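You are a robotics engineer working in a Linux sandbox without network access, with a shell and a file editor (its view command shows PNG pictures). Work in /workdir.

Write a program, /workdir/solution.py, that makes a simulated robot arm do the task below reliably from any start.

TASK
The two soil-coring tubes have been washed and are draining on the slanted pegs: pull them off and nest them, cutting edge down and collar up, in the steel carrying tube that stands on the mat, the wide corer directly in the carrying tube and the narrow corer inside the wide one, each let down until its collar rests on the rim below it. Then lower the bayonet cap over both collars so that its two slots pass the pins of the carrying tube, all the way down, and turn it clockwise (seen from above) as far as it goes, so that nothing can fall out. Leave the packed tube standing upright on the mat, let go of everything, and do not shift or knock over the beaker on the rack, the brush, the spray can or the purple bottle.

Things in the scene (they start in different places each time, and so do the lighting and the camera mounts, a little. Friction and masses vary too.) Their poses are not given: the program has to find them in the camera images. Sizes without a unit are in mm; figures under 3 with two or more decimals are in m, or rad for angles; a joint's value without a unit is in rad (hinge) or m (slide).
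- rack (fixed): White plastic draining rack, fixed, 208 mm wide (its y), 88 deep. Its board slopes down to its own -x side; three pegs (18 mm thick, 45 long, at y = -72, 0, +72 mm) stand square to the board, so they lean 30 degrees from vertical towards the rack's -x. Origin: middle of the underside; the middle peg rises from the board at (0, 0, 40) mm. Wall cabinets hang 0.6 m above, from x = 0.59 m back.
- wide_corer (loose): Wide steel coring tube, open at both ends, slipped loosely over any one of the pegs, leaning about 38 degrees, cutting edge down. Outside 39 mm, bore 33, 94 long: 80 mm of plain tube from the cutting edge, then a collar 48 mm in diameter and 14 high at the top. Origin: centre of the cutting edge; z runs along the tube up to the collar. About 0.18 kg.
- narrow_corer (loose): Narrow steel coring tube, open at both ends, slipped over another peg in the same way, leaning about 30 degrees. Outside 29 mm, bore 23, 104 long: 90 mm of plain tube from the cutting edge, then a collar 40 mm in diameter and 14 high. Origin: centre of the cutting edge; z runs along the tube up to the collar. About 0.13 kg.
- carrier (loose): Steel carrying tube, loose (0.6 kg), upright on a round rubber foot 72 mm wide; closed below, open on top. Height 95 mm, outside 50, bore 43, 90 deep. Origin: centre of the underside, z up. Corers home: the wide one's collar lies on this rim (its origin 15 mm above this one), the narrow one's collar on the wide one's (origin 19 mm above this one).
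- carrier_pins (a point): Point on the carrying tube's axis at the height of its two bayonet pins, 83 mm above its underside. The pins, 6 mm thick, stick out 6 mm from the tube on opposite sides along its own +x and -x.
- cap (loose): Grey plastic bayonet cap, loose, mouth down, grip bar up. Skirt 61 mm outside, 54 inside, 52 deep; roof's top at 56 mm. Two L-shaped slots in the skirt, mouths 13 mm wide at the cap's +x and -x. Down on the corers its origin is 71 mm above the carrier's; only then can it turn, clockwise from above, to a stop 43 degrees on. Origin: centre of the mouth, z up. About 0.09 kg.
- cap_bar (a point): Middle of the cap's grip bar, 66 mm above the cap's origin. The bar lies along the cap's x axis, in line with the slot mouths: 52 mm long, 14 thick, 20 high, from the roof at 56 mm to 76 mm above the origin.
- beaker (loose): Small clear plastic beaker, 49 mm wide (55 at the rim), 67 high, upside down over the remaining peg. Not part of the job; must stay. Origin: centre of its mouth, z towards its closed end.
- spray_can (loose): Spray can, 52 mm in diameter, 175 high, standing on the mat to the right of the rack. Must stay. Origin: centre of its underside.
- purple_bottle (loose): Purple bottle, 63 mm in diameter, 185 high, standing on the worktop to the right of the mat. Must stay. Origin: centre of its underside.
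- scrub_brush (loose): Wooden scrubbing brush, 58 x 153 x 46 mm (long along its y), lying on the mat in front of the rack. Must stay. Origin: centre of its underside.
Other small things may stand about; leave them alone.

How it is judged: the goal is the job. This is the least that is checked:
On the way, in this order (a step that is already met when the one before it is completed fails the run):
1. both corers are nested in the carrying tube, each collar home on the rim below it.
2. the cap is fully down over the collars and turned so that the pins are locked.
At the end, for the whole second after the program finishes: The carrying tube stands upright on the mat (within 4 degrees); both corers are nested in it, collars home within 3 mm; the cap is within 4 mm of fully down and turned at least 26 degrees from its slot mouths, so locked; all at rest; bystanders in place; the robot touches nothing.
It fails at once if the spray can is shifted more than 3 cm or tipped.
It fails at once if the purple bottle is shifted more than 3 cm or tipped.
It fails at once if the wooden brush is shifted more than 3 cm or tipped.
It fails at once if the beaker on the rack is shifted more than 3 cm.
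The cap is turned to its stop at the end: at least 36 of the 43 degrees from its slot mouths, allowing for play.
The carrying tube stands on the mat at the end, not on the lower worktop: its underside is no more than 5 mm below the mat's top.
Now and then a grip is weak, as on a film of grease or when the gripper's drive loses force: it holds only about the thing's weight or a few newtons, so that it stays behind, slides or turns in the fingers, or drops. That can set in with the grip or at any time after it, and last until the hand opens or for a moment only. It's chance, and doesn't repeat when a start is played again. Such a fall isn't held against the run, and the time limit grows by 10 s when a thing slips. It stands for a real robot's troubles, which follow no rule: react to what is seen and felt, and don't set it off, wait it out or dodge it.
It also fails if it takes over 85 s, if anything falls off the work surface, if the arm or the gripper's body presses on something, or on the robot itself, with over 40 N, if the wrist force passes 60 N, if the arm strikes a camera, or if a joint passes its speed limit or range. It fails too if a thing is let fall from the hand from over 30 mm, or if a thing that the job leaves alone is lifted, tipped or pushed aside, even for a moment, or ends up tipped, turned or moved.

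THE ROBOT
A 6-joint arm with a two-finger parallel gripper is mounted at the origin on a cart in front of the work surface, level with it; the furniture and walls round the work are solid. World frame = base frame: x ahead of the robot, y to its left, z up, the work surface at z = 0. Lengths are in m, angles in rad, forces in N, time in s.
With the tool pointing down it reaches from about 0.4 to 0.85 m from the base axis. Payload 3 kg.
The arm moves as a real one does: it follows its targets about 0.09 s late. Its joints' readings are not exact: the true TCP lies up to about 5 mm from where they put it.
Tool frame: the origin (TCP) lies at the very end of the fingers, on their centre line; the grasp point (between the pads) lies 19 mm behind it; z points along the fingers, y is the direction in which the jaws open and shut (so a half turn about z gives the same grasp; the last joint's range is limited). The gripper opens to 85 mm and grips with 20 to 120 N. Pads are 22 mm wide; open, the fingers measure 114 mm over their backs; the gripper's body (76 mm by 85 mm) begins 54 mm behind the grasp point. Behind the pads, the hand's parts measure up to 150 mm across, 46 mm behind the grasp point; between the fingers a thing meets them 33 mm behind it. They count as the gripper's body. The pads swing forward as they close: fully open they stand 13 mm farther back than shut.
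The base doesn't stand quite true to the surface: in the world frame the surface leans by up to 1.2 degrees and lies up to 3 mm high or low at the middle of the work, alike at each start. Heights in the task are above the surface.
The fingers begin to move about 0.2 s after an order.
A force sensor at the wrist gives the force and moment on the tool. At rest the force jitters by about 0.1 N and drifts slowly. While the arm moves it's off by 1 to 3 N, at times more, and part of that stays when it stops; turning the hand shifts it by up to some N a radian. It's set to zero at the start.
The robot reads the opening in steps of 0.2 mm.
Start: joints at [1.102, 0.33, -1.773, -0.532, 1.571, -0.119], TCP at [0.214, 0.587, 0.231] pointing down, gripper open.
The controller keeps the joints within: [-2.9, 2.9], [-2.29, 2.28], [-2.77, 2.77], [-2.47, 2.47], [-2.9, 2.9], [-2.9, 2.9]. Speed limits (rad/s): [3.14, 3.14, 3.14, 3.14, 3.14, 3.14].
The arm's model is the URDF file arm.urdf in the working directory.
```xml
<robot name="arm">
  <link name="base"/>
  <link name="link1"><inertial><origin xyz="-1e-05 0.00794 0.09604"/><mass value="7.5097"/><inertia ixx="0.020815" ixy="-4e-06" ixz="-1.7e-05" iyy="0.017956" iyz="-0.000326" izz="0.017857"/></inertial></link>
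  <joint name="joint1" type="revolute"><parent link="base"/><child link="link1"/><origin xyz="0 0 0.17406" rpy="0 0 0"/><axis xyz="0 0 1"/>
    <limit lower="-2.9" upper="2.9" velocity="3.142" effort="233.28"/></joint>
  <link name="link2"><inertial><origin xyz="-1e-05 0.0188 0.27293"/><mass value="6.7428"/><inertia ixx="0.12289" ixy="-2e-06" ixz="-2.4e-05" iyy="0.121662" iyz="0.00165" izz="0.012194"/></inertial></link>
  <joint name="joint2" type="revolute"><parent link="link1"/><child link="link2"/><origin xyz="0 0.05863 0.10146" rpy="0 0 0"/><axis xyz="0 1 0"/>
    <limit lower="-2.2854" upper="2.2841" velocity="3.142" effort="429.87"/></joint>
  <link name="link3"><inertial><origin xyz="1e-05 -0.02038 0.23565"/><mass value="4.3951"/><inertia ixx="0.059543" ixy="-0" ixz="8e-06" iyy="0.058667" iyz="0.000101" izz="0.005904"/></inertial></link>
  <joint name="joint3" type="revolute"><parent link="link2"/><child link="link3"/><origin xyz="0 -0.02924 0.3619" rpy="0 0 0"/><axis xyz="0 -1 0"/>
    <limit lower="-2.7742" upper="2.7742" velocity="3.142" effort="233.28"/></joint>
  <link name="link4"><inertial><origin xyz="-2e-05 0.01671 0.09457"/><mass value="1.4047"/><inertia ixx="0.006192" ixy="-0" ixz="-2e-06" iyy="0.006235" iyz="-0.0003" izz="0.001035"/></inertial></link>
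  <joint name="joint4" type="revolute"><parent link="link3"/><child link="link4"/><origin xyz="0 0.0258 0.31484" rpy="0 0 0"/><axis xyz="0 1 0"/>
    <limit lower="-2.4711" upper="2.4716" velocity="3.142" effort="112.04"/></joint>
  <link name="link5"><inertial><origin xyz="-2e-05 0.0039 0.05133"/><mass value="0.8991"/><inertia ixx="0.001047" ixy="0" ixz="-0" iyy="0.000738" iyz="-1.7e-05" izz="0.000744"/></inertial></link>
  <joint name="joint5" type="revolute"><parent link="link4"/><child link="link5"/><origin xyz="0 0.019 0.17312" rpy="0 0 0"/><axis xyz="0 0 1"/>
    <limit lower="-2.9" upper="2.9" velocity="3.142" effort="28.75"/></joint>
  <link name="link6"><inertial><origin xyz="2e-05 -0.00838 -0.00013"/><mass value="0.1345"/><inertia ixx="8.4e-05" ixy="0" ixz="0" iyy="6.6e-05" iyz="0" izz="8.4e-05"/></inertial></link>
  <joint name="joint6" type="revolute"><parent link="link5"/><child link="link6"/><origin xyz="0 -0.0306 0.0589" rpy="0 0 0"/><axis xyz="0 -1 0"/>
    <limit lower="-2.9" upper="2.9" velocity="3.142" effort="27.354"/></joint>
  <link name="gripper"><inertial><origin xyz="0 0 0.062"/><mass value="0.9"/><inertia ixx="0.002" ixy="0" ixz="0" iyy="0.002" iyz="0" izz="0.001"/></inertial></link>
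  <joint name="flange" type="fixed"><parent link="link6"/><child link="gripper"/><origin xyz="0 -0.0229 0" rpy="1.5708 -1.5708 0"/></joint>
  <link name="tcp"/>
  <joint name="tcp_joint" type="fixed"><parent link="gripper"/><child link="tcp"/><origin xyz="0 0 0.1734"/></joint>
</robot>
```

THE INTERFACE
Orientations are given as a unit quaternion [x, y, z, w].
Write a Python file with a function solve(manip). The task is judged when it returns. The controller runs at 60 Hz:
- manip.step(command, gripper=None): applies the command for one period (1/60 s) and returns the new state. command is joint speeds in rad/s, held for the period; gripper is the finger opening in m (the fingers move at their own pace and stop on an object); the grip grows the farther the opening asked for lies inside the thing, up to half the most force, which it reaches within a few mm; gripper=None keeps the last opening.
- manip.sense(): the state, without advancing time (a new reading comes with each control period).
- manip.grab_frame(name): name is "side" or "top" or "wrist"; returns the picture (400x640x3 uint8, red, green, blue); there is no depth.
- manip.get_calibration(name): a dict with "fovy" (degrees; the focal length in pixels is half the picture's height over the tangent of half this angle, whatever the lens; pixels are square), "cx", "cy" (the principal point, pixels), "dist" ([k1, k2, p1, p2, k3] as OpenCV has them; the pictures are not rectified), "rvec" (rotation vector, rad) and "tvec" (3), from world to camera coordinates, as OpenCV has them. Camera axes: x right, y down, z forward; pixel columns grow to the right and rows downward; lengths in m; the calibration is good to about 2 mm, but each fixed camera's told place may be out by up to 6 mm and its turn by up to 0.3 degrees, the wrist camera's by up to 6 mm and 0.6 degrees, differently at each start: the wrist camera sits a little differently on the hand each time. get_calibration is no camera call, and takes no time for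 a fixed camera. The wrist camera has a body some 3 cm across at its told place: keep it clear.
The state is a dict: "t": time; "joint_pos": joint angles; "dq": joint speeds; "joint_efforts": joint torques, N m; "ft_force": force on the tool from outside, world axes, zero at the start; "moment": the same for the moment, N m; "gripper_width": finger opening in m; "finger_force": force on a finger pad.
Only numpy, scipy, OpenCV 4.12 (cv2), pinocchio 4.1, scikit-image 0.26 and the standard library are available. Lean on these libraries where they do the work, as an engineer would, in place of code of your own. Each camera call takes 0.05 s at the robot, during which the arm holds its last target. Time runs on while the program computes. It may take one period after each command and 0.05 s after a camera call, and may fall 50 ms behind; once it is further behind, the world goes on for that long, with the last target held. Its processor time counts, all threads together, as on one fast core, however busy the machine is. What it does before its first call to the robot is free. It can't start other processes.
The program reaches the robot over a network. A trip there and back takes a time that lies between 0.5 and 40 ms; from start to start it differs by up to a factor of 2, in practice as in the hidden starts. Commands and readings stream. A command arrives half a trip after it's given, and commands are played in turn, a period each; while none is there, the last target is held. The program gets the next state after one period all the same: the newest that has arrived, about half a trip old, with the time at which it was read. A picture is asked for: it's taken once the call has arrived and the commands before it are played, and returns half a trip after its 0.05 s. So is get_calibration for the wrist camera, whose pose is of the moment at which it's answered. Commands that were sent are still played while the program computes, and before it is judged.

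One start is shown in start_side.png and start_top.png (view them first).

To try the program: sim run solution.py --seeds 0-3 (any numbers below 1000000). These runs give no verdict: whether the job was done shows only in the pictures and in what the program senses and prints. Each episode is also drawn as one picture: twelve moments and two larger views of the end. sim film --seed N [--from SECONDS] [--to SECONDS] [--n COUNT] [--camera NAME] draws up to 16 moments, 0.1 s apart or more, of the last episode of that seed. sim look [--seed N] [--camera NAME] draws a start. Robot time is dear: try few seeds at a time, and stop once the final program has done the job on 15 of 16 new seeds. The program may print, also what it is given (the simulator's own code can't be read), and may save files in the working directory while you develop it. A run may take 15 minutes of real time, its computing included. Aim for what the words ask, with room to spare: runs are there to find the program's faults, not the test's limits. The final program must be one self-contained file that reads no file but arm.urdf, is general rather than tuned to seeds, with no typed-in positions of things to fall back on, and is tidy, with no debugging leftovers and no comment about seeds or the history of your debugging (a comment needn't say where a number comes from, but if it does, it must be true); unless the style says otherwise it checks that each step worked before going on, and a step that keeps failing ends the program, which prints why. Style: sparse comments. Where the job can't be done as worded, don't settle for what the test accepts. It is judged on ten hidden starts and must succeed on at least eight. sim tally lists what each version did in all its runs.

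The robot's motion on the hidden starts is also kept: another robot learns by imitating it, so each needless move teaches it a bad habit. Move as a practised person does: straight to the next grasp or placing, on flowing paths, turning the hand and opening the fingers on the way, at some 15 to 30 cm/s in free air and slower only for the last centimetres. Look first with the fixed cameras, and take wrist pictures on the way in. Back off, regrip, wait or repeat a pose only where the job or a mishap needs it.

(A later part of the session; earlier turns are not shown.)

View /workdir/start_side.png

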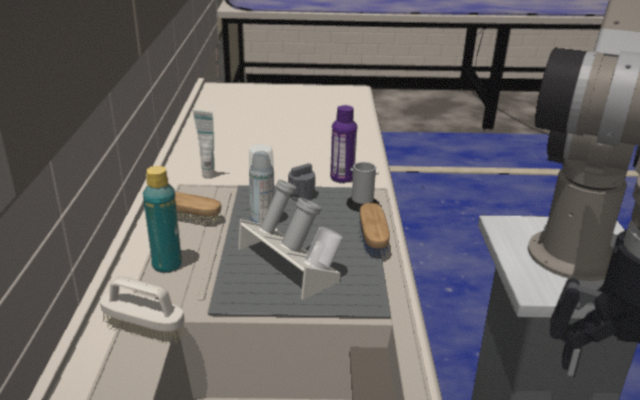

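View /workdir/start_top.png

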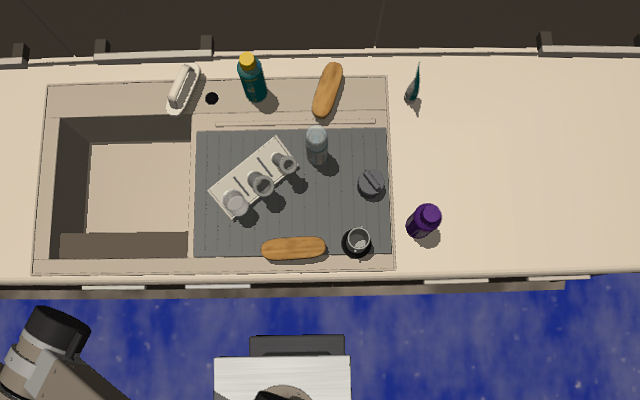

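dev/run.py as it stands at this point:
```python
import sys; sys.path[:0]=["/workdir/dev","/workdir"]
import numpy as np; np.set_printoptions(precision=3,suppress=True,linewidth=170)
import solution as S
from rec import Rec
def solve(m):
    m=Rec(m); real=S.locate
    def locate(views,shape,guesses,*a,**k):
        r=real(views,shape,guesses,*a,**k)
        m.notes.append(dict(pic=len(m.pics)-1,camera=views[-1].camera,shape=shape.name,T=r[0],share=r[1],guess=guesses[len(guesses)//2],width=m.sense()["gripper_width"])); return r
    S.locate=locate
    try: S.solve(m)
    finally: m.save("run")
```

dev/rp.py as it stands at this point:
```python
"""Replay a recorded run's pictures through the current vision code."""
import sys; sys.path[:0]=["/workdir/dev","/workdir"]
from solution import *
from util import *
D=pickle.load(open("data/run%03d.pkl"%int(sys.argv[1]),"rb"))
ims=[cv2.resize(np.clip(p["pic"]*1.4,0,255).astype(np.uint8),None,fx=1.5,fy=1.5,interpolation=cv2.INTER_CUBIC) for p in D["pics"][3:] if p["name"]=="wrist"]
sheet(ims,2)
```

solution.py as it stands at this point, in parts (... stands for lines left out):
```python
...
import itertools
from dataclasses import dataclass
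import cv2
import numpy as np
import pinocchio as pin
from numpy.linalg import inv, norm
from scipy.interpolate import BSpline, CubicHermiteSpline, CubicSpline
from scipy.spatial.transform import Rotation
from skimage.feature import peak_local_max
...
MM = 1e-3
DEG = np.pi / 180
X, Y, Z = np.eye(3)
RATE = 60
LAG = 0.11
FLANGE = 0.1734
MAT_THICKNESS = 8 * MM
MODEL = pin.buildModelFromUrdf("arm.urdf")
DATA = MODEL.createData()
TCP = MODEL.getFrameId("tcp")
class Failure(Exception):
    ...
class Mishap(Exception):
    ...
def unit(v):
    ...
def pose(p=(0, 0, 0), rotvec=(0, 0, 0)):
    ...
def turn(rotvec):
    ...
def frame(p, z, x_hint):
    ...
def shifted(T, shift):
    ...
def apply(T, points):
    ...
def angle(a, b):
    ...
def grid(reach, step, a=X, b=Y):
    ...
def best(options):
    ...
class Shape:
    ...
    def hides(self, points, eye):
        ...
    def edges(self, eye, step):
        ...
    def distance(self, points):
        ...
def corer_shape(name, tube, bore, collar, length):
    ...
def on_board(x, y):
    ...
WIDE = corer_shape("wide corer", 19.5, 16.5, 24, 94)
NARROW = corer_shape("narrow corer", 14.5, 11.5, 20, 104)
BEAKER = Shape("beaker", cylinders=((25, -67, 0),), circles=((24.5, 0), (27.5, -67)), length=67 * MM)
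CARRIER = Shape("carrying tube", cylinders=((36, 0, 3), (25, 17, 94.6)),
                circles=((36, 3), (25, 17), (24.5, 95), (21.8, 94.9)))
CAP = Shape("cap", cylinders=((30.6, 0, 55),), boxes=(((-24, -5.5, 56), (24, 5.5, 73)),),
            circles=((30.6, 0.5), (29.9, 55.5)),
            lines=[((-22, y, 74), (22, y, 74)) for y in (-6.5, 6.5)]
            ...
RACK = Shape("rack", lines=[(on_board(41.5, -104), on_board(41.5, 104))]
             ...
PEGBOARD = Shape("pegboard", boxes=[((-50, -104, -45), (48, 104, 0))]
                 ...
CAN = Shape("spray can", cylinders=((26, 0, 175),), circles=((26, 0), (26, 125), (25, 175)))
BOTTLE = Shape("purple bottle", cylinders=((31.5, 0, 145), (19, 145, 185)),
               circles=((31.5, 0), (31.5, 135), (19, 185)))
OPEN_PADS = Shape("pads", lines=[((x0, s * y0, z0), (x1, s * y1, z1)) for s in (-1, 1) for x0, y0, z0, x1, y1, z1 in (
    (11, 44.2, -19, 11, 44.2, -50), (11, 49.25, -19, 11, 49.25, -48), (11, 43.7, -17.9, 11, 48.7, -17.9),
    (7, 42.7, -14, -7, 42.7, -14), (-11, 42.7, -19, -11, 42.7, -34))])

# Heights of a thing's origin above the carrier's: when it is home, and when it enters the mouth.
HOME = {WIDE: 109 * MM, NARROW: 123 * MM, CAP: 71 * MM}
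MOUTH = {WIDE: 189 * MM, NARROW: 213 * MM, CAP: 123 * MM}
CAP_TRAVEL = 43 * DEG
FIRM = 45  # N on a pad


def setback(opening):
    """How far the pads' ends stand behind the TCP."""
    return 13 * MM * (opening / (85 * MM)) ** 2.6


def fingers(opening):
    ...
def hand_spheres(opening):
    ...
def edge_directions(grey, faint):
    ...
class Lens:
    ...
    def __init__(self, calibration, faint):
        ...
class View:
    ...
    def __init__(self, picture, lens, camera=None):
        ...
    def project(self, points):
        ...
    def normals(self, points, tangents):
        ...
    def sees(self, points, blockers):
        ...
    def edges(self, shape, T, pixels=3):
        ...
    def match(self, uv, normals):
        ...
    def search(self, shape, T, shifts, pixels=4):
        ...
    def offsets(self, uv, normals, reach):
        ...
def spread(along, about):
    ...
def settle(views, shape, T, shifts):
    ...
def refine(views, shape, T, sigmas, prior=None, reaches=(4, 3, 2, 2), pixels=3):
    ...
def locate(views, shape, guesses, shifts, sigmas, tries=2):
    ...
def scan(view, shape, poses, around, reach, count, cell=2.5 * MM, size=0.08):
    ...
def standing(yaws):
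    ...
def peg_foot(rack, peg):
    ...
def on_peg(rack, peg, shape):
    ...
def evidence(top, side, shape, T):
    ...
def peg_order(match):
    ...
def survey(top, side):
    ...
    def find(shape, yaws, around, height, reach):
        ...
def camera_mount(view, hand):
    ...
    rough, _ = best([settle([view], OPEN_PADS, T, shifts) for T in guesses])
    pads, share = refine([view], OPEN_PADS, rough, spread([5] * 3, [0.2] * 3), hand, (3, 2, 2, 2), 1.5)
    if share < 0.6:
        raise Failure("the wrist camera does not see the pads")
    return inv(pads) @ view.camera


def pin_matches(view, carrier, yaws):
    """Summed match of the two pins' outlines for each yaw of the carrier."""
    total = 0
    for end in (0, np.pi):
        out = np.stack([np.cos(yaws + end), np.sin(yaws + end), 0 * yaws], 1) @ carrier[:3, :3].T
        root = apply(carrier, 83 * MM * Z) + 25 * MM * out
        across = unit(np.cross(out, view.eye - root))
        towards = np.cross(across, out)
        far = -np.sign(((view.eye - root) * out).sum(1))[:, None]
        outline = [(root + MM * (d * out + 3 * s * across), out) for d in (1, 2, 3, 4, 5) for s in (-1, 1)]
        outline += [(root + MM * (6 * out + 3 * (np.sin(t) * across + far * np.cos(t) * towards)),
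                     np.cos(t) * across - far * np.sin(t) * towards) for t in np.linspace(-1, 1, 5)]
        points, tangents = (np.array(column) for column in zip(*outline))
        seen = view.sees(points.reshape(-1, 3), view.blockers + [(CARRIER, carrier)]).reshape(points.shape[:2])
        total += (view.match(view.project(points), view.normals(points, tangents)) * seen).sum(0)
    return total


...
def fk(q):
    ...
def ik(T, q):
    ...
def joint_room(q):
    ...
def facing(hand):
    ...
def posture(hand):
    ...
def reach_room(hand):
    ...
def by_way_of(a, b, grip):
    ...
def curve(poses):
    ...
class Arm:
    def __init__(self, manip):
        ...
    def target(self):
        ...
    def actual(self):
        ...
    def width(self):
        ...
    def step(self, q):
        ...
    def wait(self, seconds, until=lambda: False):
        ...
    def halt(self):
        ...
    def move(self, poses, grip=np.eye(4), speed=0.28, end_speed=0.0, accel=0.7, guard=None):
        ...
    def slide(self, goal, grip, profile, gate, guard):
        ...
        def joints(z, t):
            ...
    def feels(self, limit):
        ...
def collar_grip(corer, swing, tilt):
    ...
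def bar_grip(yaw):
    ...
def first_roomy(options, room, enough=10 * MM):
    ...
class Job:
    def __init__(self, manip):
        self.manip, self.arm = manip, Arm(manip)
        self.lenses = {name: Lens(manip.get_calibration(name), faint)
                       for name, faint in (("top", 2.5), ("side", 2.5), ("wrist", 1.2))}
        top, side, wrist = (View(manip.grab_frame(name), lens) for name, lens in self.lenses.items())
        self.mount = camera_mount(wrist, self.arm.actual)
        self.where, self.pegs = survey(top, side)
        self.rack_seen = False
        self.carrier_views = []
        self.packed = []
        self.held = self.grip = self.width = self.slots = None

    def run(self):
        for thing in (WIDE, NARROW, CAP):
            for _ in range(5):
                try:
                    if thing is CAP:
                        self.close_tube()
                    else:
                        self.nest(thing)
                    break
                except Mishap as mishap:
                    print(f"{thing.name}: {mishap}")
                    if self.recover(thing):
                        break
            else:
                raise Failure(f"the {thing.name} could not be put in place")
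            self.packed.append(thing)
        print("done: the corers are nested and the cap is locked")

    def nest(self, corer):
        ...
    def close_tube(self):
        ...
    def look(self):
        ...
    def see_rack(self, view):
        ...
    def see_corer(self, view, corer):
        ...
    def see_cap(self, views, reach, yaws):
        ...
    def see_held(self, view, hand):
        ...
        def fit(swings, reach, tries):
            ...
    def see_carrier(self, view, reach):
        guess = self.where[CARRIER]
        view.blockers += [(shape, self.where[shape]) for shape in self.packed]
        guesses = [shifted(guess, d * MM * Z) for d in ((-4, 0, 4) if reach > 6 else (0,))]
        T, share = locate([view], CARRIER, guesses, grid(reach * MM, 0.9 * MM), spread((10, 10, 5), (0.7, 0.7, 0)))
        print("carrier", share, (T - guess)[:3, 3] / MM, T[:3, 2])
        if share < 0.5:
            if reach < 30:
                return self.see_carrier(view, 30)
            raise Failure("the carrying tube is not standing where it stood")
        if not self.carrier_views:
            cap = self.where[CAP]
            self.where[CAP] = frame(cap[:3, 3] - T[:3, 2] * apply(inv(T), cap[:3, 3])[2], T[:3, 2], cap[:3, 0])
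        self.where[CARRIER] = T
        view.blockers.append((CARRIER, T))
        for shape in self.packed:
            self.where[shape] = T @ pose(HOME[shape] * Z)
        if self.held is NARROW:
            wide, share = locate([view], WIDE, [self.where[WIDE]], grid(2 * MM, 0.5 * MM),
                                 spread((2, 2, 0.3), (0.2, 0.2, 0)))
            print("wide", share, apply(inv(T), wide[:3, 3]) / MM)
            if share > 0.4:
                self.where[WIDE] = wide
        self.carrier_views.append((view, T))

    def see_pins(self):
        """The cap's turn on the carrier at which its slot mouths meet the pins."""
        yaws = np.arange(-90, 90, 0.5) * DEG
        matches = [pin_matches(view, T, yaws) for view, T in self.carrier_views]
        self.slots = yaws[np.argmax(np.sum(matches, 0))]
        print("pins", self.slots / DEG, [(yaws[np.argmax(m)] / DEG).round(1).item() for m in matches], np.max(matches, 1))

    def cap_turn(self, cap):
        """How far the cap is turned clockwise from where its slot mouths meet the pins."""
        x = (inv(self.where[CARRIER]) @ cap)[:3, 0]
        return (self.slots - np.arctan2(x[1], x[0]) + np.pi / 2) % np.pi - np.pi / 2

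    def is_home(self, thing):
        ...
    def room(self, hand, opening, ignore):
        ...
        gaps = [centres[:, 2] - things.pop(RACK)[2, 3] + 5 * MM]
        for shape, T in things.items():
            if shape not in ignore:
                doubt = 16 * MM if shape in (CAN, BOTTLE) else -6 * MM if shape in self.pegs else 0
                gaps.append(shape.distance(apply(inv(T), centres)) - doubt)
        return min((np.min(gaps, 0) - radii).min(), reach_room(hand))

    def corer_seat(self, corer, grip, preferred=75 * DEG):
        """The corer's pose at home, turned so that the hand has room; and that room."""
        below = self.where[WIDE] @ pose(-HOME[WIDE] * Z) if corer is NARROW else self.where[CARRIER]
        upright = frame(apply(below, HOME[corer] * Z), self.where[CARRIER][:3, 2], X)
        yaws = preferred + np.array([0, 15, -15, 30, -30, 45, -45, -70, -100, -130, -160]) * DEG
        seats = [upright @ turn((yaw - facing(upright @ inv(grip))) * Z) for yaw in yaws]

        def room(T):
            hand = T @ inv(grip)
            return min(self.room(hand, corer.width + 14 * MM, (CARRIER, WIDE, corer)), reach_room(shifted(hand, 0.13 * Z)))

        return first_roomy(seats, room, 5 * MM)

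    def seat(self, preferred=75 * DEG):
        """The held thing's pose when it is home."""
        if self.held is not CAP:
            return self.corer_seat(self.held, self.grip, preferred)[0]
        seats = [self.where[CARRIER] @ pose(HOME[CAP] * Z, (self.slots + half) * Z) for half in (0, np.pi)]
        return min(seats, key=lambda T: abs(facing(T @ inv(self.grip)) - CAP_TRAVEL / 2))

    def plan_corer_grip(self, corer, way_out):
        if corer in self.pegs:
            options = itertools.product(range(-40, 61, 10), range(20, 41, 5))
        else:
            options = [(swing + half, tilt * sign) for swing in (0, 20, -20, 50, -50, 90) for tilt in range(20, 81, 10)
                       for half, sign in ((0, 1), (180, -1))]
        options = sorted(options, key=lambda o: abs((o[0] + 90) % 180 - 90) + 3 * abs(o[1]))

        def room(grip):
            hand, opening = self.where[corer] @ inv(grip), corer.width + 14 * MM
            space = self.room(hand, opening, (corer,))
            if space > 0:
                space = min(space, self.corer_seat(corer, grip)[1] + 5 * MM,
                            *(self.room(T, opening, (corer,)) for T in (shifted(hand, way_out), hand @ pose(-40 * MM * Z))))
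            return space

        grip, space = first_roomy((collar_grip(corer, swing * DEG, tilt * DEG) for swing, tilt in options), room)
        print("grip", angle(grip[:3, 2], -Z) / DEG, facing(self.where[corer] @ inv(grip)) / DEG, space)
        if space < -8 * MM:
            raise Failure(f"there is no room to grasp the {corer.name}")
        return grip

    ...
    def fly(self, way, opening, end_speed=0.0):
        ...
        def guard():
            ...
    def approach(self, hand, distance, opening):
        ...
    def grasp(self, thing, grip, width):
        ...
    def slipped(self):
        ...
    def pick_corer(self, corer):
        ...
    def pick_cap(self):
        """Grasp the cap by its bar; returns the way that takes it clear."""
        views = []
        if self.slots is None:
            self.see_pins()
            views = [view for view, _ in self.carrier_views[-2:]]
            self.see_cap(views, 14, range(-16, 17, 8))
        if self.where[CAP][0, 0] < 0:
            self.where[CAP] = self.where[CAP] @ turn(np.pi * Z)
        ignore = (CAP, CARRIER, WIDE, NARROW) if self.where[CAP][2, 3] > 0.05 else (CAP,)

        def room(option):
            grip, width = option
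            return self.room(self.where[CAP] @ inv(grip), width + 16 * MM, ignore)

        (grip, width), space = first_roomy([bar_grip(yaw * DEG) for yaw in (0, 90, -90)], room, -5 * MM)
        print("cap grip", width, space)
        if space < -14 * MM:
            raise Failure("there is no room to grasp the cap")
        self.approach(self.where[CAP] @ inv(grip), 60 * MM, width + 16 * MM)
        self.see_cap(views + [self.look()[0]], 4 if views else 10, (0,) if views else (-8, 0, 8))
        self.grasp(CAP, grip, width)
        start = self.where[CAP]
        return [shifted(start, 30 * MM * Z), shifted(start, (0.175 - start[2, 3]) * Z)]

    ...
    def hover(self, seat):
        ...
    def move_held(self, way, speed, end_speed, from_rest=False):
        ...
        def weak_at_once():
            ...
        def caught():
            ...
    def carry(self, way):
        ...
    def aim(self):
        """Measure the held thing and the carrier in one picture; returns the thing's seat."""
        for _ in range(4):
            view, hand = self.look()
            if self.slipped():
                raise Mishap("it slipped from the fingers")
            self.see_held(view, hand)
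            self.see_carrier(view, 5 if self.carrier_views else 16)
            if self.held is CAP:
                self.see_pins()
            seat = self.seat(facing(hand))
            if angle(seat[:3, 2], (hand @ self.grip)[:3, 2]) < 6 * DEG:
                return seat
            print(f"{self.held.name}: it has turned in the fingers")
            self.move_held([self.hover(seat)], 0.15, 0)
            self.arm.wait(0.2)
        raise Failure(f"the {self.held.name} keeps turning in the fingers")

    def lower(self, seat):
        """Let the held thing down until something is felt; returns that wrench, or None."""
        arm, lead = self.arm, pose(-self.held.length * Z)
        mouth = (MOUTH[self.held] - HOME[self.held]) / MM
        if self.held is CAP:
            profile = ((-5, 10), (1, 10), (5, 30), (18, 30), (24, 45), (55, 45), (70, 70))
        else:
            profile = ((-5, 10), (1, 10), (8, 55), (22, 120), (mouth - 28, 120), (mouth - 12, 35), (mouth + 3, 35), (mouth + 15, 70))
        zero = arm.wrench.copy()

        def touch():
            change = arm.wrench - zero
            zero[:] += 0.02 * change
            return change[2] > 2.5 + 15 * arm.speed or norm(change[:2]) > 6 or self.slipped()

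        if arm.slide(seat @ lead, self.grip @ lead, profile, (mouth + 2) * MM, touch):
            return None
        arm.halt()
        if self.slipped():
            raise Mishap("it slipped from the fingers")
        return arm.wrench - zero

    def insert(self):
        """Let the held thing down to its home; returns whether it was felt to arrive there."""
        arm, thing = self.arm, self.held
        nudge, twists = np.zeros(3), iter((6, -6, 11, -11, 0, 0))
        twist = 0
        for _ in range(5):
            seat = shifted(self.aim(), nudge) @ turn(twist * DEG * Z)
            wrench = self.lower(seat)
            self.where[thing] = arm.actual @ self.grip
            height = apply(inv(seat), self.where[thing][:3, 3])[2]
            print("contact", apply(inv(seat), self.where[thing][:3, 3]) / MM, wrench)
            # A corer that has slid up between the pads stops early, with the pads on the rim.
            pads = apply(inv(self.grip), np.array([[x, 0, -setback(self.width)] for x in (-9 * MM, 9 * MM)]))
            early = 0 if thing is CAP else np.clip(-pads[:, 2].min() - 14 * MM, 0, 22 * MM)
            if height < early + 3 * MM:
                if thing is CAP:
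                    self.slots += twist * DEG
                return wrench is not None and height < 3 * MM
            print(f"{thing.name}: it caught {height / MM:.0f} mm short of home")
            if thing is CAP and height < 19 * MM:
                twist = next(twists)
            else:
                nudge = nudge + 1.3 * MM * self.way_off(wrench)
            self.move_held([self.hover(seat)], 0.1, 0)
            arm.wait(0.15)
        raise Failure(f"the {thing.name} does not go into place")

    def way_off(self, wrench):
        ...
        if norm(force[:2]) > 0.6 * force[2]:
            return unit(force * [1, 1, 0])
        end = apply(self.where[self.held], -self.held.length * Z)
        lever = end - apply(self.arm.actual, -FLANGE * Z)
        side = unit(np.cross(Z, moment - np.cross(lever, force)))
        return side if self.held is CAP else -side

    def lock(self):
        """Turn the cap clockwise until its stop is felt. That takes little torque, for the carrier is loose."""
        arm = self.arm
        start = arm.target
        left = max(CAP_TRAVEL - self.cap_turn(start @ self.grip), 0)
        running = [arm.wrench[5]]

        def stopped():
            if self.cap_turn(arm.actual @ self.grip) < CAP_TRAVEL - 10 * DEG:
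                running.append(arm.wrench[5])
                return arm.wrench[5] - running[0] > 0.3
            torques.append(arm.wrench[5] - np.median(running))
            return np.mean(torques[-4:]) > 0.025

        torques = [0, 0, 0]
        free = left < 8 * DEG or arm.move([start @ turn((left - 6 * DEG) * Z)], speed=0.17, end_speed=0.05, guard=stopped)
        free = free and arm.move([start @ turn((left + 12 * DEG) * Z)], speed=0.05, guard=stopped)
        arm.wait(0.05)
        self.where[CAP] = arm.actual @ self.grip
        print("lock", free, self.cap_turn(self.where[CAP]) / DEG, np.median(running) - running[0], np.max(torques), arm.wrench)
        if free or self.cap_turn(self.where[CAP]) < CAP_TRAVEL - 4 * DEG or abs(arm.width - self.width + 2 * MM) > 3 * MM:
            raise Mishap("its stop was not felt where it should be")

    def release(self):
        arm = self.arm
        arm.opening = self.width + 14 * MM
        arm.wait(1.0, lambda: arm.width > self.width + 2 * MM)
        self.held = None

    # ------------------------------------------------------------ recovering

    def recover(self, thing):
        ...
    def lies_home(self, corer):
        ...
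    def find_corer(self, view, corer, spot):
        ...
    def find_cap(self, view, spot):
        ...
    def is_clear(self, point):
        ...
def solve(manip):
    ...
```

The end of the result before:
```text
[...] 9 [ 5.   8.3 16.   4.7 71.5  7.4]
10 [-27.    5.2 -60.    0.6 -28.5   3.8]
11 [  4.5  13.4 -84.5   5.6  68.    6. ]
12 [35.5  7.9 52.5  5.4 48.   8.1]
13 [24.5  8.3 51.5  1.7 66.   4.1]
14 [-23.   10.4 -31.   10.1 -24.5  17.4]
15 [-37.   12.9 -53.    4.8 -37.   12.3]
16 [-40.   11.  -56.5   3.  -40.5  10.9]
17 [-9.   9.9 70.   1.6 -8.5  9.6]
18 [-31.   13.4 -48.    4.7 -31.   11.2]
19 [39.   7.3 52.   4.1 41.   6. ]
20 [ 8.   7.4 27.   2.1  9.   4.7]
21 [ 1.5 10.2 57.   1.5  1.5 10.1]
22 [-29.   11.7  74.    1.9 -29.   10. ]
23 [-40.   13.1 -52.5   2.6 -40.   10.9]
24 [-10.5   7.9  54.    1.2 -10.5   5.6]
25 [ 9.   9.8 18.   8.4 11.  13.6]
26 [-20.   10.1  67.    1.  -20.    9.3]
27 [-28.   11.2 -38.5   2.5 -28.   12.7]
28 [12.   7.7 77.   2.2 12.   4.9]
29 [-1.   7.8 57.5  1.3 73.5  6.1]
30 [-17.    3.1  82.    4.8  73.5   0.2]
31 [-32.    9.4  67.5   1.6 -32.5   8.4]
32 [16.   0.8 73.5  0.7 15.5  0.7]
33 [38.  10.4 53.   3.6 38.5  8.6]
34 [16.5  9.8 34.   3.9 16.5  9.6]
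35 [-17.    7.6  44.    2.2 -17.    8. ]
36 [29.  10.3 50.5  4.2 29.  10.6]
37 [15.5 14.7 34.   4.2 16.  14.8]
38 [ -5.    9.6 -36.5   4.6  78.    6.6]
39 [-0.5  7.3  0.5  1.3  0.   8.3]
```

```bash
cd /workdir; python - <<'E'
s=open("solution.py").read()
def rep(a,b):
    global s
    assert a in s,a
    s=s.replace(a,b)
def block(a,b,new):
    global s
    i=s.index(a); j=s.index(b,i); s=s[:i]+new+s[j:]
rep('''def pin_matches(view, carrier, yaws):
    """Summed match of the two pins' outlines for each yaw of the carrier."""
    total = 0
    for end in (0, np.pi):
        out = np.stack([np.cos(yaws + end), np.sin(yaws + end), 0 * yaws], 1) @ carrier[:3, :3].T''','''def pin_matches(view, carrier):
    """Summed match of the two pins' outlines for each of PIN_YAWS."""
    total = 0
    for yaws in (PIN_YAWS, PIN_YAWS + np.pi):
        out = np.stack([np.cos(yaws), np.sin(yaws), 0 * yaws], 1) @ carrier[:3, :3].T''')
rep("CAP_TRAVEL = 43 * DEG\n","CAP_TRAVEL = 43 * DEG\nPIN_YAWS = np.arange(-90, 90, 0.5) * DEG\n")
rep('''        self.rack_seen = False
''','''        carrier, _ = refine([top], CARRIER, self.where[CARRIER], spread((5, 5, 0), (0.5, 0.5, 0)), None, (2, 2, 2), 1.5)
        self.pin_evidence = 0.5 * pin_matches(top, carrier)
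        self.rack_seen = self.cap_seen = False
''')
rep("self.held = self.grip = self.width = self.slots = None","self.held = self.grip = self.width = None\n        self.twist = 0.0")
block("    def see_pins","    def cap_turn",'''    @property
    def pins(self):
        """The pins' direction about the carrier's axis, which is where the slot mouths must be."""
        return PIN_YAWS[np.argmax(self.pin_evidence)] + self.twist

''')
rep("(self.slots - np","(self.pins - np")
rep('''        self.carrier_views.append((view, T))''','''        self.carrier_views.append(view)
        m = pin_matches(view, T)
        print("pins", self.pins / DEG, PIN_YAWS[m.argmax()] / DEG, m.max())
        self.pin_evidence += pin_matches(view, T)''')
rep('''            if self.held is CAP:
                self.see_pins()
''','')
rep('''        if self.slots is None:
            self.see_pins()
            views = [view for view, _ in self.carrier_views[-2:]]
''','''        if not self.cap_seen:
            self.cap_seen, views = True, self.carrier_views[-2:]
''')
rep('''    def corer_seat(self, corer, grip, preferred=75 * DEG):
        """The corer's pose at home, turned so that the hand has room; and that room."""
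''','''    def corer_seat(self, corer, grip, preferred=None):
        """The corer's pose at home, turned so that the hand has room; and that room."""
        if preferred is None:
            # Looking across the pins, the camera sees both stand out from the tube.
            preferred = np.clip(self.pins + 85 * DEG, 50 * DEG, 115 * DEG)
''')
block("    def seat(self","    def plan_corer_grip",'''    def seat(self, preferred=None):
        """The held thing's pose when it is home."""
        if self.held is not CAP:
            return self.corer_seat(self.held, self.grip, preferred)[0]
        now = facing(self.arm.target)
        seats = [self.where[CARRIER] @ pose(HOME[CAP] * Z, (self.pins + half) * Z) for half in (0, np.pi)]
        seats.sort(key=lambda T: abs(facing(T @ inv(self.grip)) - now))
        return first_roomy(seats, lambda T: min(reach_room(T @ turn(-a * DEG * Z) @ inv(self.grip)) for a in (0, 56)), 0)[0]

''')
rep('''        nudge, twists = np.zeros(3), iter((6, -6, 11, -11, 0, 0))
        twist = 0
        for _ in range(5):
            seat = shifted(self.aim(), nudge) @ turn(twist * DEG * Z)''','''        nudge, twists = np.zeros(3), iter((7, -7, 14, -14, 0, 0))
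        for _ in range(6):
            seat = shifted(self.aim(), nudge)''')
rep('''                if thing is CAP:
                    self.slots += twist * DEG
''','')
rep("twist = next(twists)","self.twist = next(twists) * DEG")
block("    def lock(self)","    def release",'''    def lock(self):
        """Turn the cap clockwise to its stop, where a little torque shows and the loose carrier turns along."""
        arm = self.arm
        start = arm.target
        left = max(CAP_TRAVEL - self.cap_turn(start @ self.grip), 0)
        running, late = [arm.wrench[5]], []

        def felt():
            return len(late) >= 9 and np.median(late[-9:]) - np.median(running) > 0.025

        def guard():
            early = self.cap_turn(arm.actual @ self.grip) < CAP_TRAVEL - 6 * DEG
            (running if early else late).append(arm.wrench[5])
            return felt() or arm.wrench[5] - running[0] > 0.4

        if left < 8 * DEG or arm.move([start @ turn((left - 2 * DEG) * Z)], speed=0.17, end_speed=0.055, guard=guard):
            arm.move([start @ turn((left + 11 * DEG) * Z)], speed=0.055, guard=guard)
        arm.wait(0.05)
        self.where[CAP] = arm.actual @ self.grip
        print("lock", felt(), self.cap_turn(self.where[CAP]) / DEG, np.median(running) - running[0], np.array(late) - np.median(running))
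        # A cap that ran freely past where the stop must be has reached it, felt or not.
        ran_freely = np.median(running) - running[0] < 0.03 and self.cap_turn(self.where[CAP]) > CAP_TRAVEL + 7 * DEG
        if not (felt() or ran_freely) or abs(arm.width - self.width + 2 * MM) > 3.5 * MM:
            raise Mishap("it did not turn to its stop")

''')
open("solution.py","w").write(s)
E
cat > dev/drop.py <<'E'
"""Test harness: opens the fingers for a moment some time after the n-th grasp."""
import sys,json,os; sys.path[:0]=["/workdir/dev","/workdir"]
import run as R, rec
def solve(m):
    plan=json.load(open("/workdir/dev/drops.json"))
    for i,(n,delay) in enumerate(plan):
        try: open("/workdir/dev/taken_%d"%i,"x").close(); break
        except FileExistsError: pass
    print("DROP",n,delay); step=rec.Rec.step; st=dict(k=0,t=None,g=1)
    def hooked(s,c,gripper=None):
        now=s.m.sense()
        if now["finger_force"]>45 and st["g"]: st["g"]=0; st["k"]+=1; st["t"]=now["t"] if st["k"]==n else st["t"]
        if now["finger_force"]<1: st["g"]=1
        if st["t"] and 0<now["t"]-st["t"]-delay+0.2<0.3: gripper=gripper+0.015
        return step(s,c,gripper)
    rec.Rec.step=hooked
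    R.solve(m)
E
rm -f dev/taken_*; echo '[[1,1.5],[2,2.0],[3,1.1],[2,0.8]]' > dev/drops.json; sim run dev/drop.py --seeds 8-11
```

```text
seed 8: ran (18.58 s, 1.86 s of it while the program computed)
  peaks (forces smoothed over 0.04 s; joint_speed as a share of its limit): {'wrist_N': 16.25, 'joint_speed': 0.59}
  printed:
    DROP 2 0.8
    grip 19.999999999999993 52.260272328644874 0.01201764553708173
    rack 0.7931034482758621 [-1.095 -1.133 -0.294]
    corer 0.8366445916114791 [ 2.062  0.529 -1.133] 29.84780113280551
    held 0.8206896551724138 [-0.033 -0.123 -1.744  0.598 -0.026 -0.   ]
    carrier 0.9595959595959596 [ 0.8   -0.592  0.369] [0.01  0.001 1.   ]
    pins 6.0 6.0 12.444145
    contact [-0.283 -0.324  0.352] [-0.846  0.621  5.353 -0.262  0.243 -0.062]
    grip 19.999999999999993 52.260272328644874 0.018685173939766844
    rack 0.7887931034482759 [-1.419 -1.219  2.784]
    corer 0.8324324324324325 [ 2.901  2.102 -3.088] 29.508671507691044
    narrow corer: it slipped from the fingers
    found 0.4575645756457565 None [[0.603 0.737 0.305]
     [0.506 0.066 0.078]]
    found 0.4732142857142857 None [[0.011 0.913 0.409]
     [0.436 0.18  0.061]]
    stopped: the narrow corer is not to be found in a pose from which it can be picked up
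    saved run 16
seed 9: ran (28.63 s, 4.57 s of it while the program computed)
  peaks (forces smoothed over 0.04 s; joint_speed as a share of its limit): {'wrist_N': 14.33, 'joint_speed': 0.72}
  printed:
    DROP 1 1.5
    grip 19.999999999999993 51.82867597191522 0.012594987076809314
    rack 0.8076923076923077 [-8.719 -5.599 -0.033]
    corer 0.8070175438596491 [ 2.298 -0.12  -1.092] 29.985169156469166
    wide corer: it slipped from the fingers
    carrier 0.9588014981273408 [-0.087  1.051  1.058] [ 0.015 -0.007  1.   ]
    pins 72.0 16.0 19.326834
    bore 0.21830985915492956
    found 0.595 None [[-0.013 -0.987  0.163]
     [ 0.526 -0.271  0.035]]
    grip 70.0 78.27966917887083 -0.0029206411727244197
    corer 0.6660194174757281 [ -3.022  -3.307 -17.92 ] 80.28138871407069
    wide corer: the fingers met something on the way in
    found 0.503448275862069 None [[-0.999  0.038 -0.038]
     [ 0.416 -0.071  0.022]]
    found 0.5747126436781609 None [[ 0.951 -0.042  0.308]
     [ 0.685 -0.057  0.059]]
    grip 50.00000000000001 -162.36979347180457 0.009860551630924846
    corer 0.2656826568265683 [17.119 -4.127 -8.624] 72.63331786015938
    wide corer: it is not where it was expected
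    found 0.5406976744186046 None [[0.718 0.674 0.176]
     [0.538 0.158 0.054]]
    found 0.4099099099099099 None [[-0.901  0.021  0.434]
     [ 0.362 -0.125  0.068]]
    stopped: the wide corer is not to be found in a pose from which it can be picked up
    saved run 17
seed 10: ran (29.92 s, 1.02 s of it while the program computed)
  peaks (forces smoothed over 0.04 s; joint_speed as a share of its limit): {'wrist_N': 15.33, 'joint_speed': 0.59}
  printed:
    DROP 2 2.0
    grip 19.999999999999993 37.477273837900036 0.01259498707680919
    rack 0.7614678899082569 [-3.747 -6.481  1.547]
    corer 0.8059360730593608 [ 1.877 -0.103 -2.839] 29.513660203279635
    held 0.8199300699300699 [ 0.939  0.105 -0.464 -0.096 -0.157  0.   ]
    carrier 0.9405940594059405 [1.83  2.761 0.721] [0.014 0.001 1.   ]
    pins -28.0 -29.999999999999996 23.01603
    contact [ 0.137 -0.482 -0.952] [-0.842  0.571  5.978 -0.171  0.434 -0.063]
    grip 19.999999999999993 37.477273837900036 0.03530655166111182
    rack 0.7964601769911505 [-0.043  0.287  1.043]
    corer 0.8166666666666667 [ 2.759  1.333 -3.321] 29.40565587975967
    held 0.33984375 [ 0.195 -0.647 -0.29   0.217 -2.461  0.004]
    held again 0.38878504672897196 [ -9.963  -0.467   1.424   0.168 -23.94    0.036]
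    carrier 0.8951048951048951 [-0.127 -0.347 -0.375] [0.015 0.003 1.   ]
    wide 0.7857142857142857 [  0.933  -1.378 109.003]
    pins -29.999999999999996 -30.499999999999996 17.143291
    narrow corer: it has turned in the fingers
    narrow corer: it slipped from the fingers
    carrier 0.9146341463414634 [ 0.158  0.064 -0.106] [0.017 0.005 1.   ]
    pins -29.999999999999996 -31.0 17.435009
    bore 0.6354166666666666
    cap 0.7019230769230769 [1.7   1.764 0.296] -20.85838452682404
    cap grip 0.014 0.003443183732717077
    cap 0.6989247311827957 [-0.018  0.796  1.281] -17.642916032400674
    cap: the grip went weak as it was lifted
    cap grip 0.014 0.003900582684810555
    cap 0.7687861271676301 [-2.322  0.8   -1.645] -18.07617233404311
    held 0.7802197802197802 [-0.219  0.221 -0.549  0.271  0.23   0.982]
    carrier 0.9487179487179487 [-1.05   0.762 -2.013] [ 0.017 -0.002  1.   ]
    pins -30.499999999999996 -29.999999999999996 12.600099
    contact [ 0.573 -0.23   1.701] [-1.091  0.694  5.368  0.224  0.16   0.005]
    lock True 44.365127445466996 0.009647194111083597 [-0.009 -0.006 -0.004 -0.008 -0.008 -0.004 -0.004  0.002  0.011  0.026  0.037  0.031  0.035  0.04 ]
    final 0.7816091954022989 [ 0.242 -0.213 72.414] 44.270860292245224
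    done: the corers are nested and the cap is locked
    saved run 18
seed 11: ran (33.76 s, 1.15 s of it while the program computed)
  peaks (forces smoothed over 0.04 s; joint_speed as a share of its limit): {'wrist_N': 21.33, 'joint_speed': 0.59}
  printed:
    DROP 3 1.1
    grip 24.99999999999999 34.8839743638531 0.012714468350257236
    rack 0.8372093023255814 [ 5.485 -4.087 -0.212]
    corer 0.7901785714285714 [ 0.714  0.377 -1.603] 29.67220823566846
    held 0.5 [ 0.001  0.064 -3.774  0.789  2.51  -0.014]
    held again 0.8568872987477638 [ 0.718 -0.058 -1.939  0.766  7.581 -0.06 ]
    carrier 0.9411764705882353 [1.44  1.283 0.692] [0.011 0.002 1.   ]
    pins 4.0 3.0 16.098385
    wide corer: it has turned in the fingers
    held 0.8711985688729875 [-0.09   0.023 -0.056 -0.006  0.19  -0.   ]
    carrier 0.964824120603015 [ 0.01  -0.075  0.748] [0.011 0.002 1.   ]
    pins 3.0 3.5 20.771358
    contact [-0.519 -0.097 -1.282] [ 0.031  0.843  4.413 -0.112 -0.022  0.005]
    grip 19.999999999999993 34.8839743638531 0.01785453149592073
    rack 0.7566371681415929 [-0.691  0.327  1.891]
    corer 0.8677685950413223 [ 1.974  1.554 -3.288] 29.649176701355987
    held 0.8580786026200873 [ 0.411 -0.002  0.309  0.1    0.214  0.   ]
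    carrier 0.9440559440559441 [-0.138 -0.803 -1.668] [0.013 0.007 1.   ]
    wide 0.7357723577235772 [ -0.422  -0.247 108.949]
    pins 3.0 3.5 16.44035
    contact [-0.452 -0.239  0.701] [-0.612  0.258  4.069 -0.223  0.116 -0.044]
    cap 0.7567567567567568 [-1.767  4.808  0.121] -1.9256418540175864
    cap grip 0.014 0.025516839592315883
    cap 0.730593607305936 [-0.641 -0.464 -0.932] -1.9983732657299267
    cap: it slipped from the fingers
    found 0.8181818181818182 None [[ 0.017  0.005  1.   ]
     [ 0.48  -0.207  0.01 ]]
    cap grip 0.014 0.021007844673352823
    cap 0.8022598870056498 [ 1.089  0.275 -0.393] 20.39730290919922
    held 0.6935483870967742 [-0.624 -0.095 -1.461 -0.005  0.219  0.239]
    carrier 0.9568965517241379 [-0.544 -0.501 -0.121] [0.019 0.005 1.   ]
    pins 3.5 4.5 9.540799
    contact [ 0.471 -0.14   0.859] [-0.84   0.546  4.231  0.123  0.202 -0.005]
    lock True 46.325224898834335 0.02275635501847894 [-0.002  0.002  0.001  0.002  0.004  0.006  0.008  0.003  0.006  0.001 -0.005 -0.004 -0.001  0.005  0.023  0.041  0.051  0.05   0.047  0.047]
    final 0.7931034482758621 [-0.116  0.207 72.433] 45.195789598341015
    done: the corers are nested and the cap is locked
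    saved run 19
seed 8 drawn, picture: /workdir/pics/film_64_8.png
seed 9 drawn, picture: /workdir/pics/film_64_9.png
seed 10 drawn, picture: /workdir/pics/film_64_10.png
seed 11 drawn, picture: /workdir/pics/film_64_11.png
4 run
```

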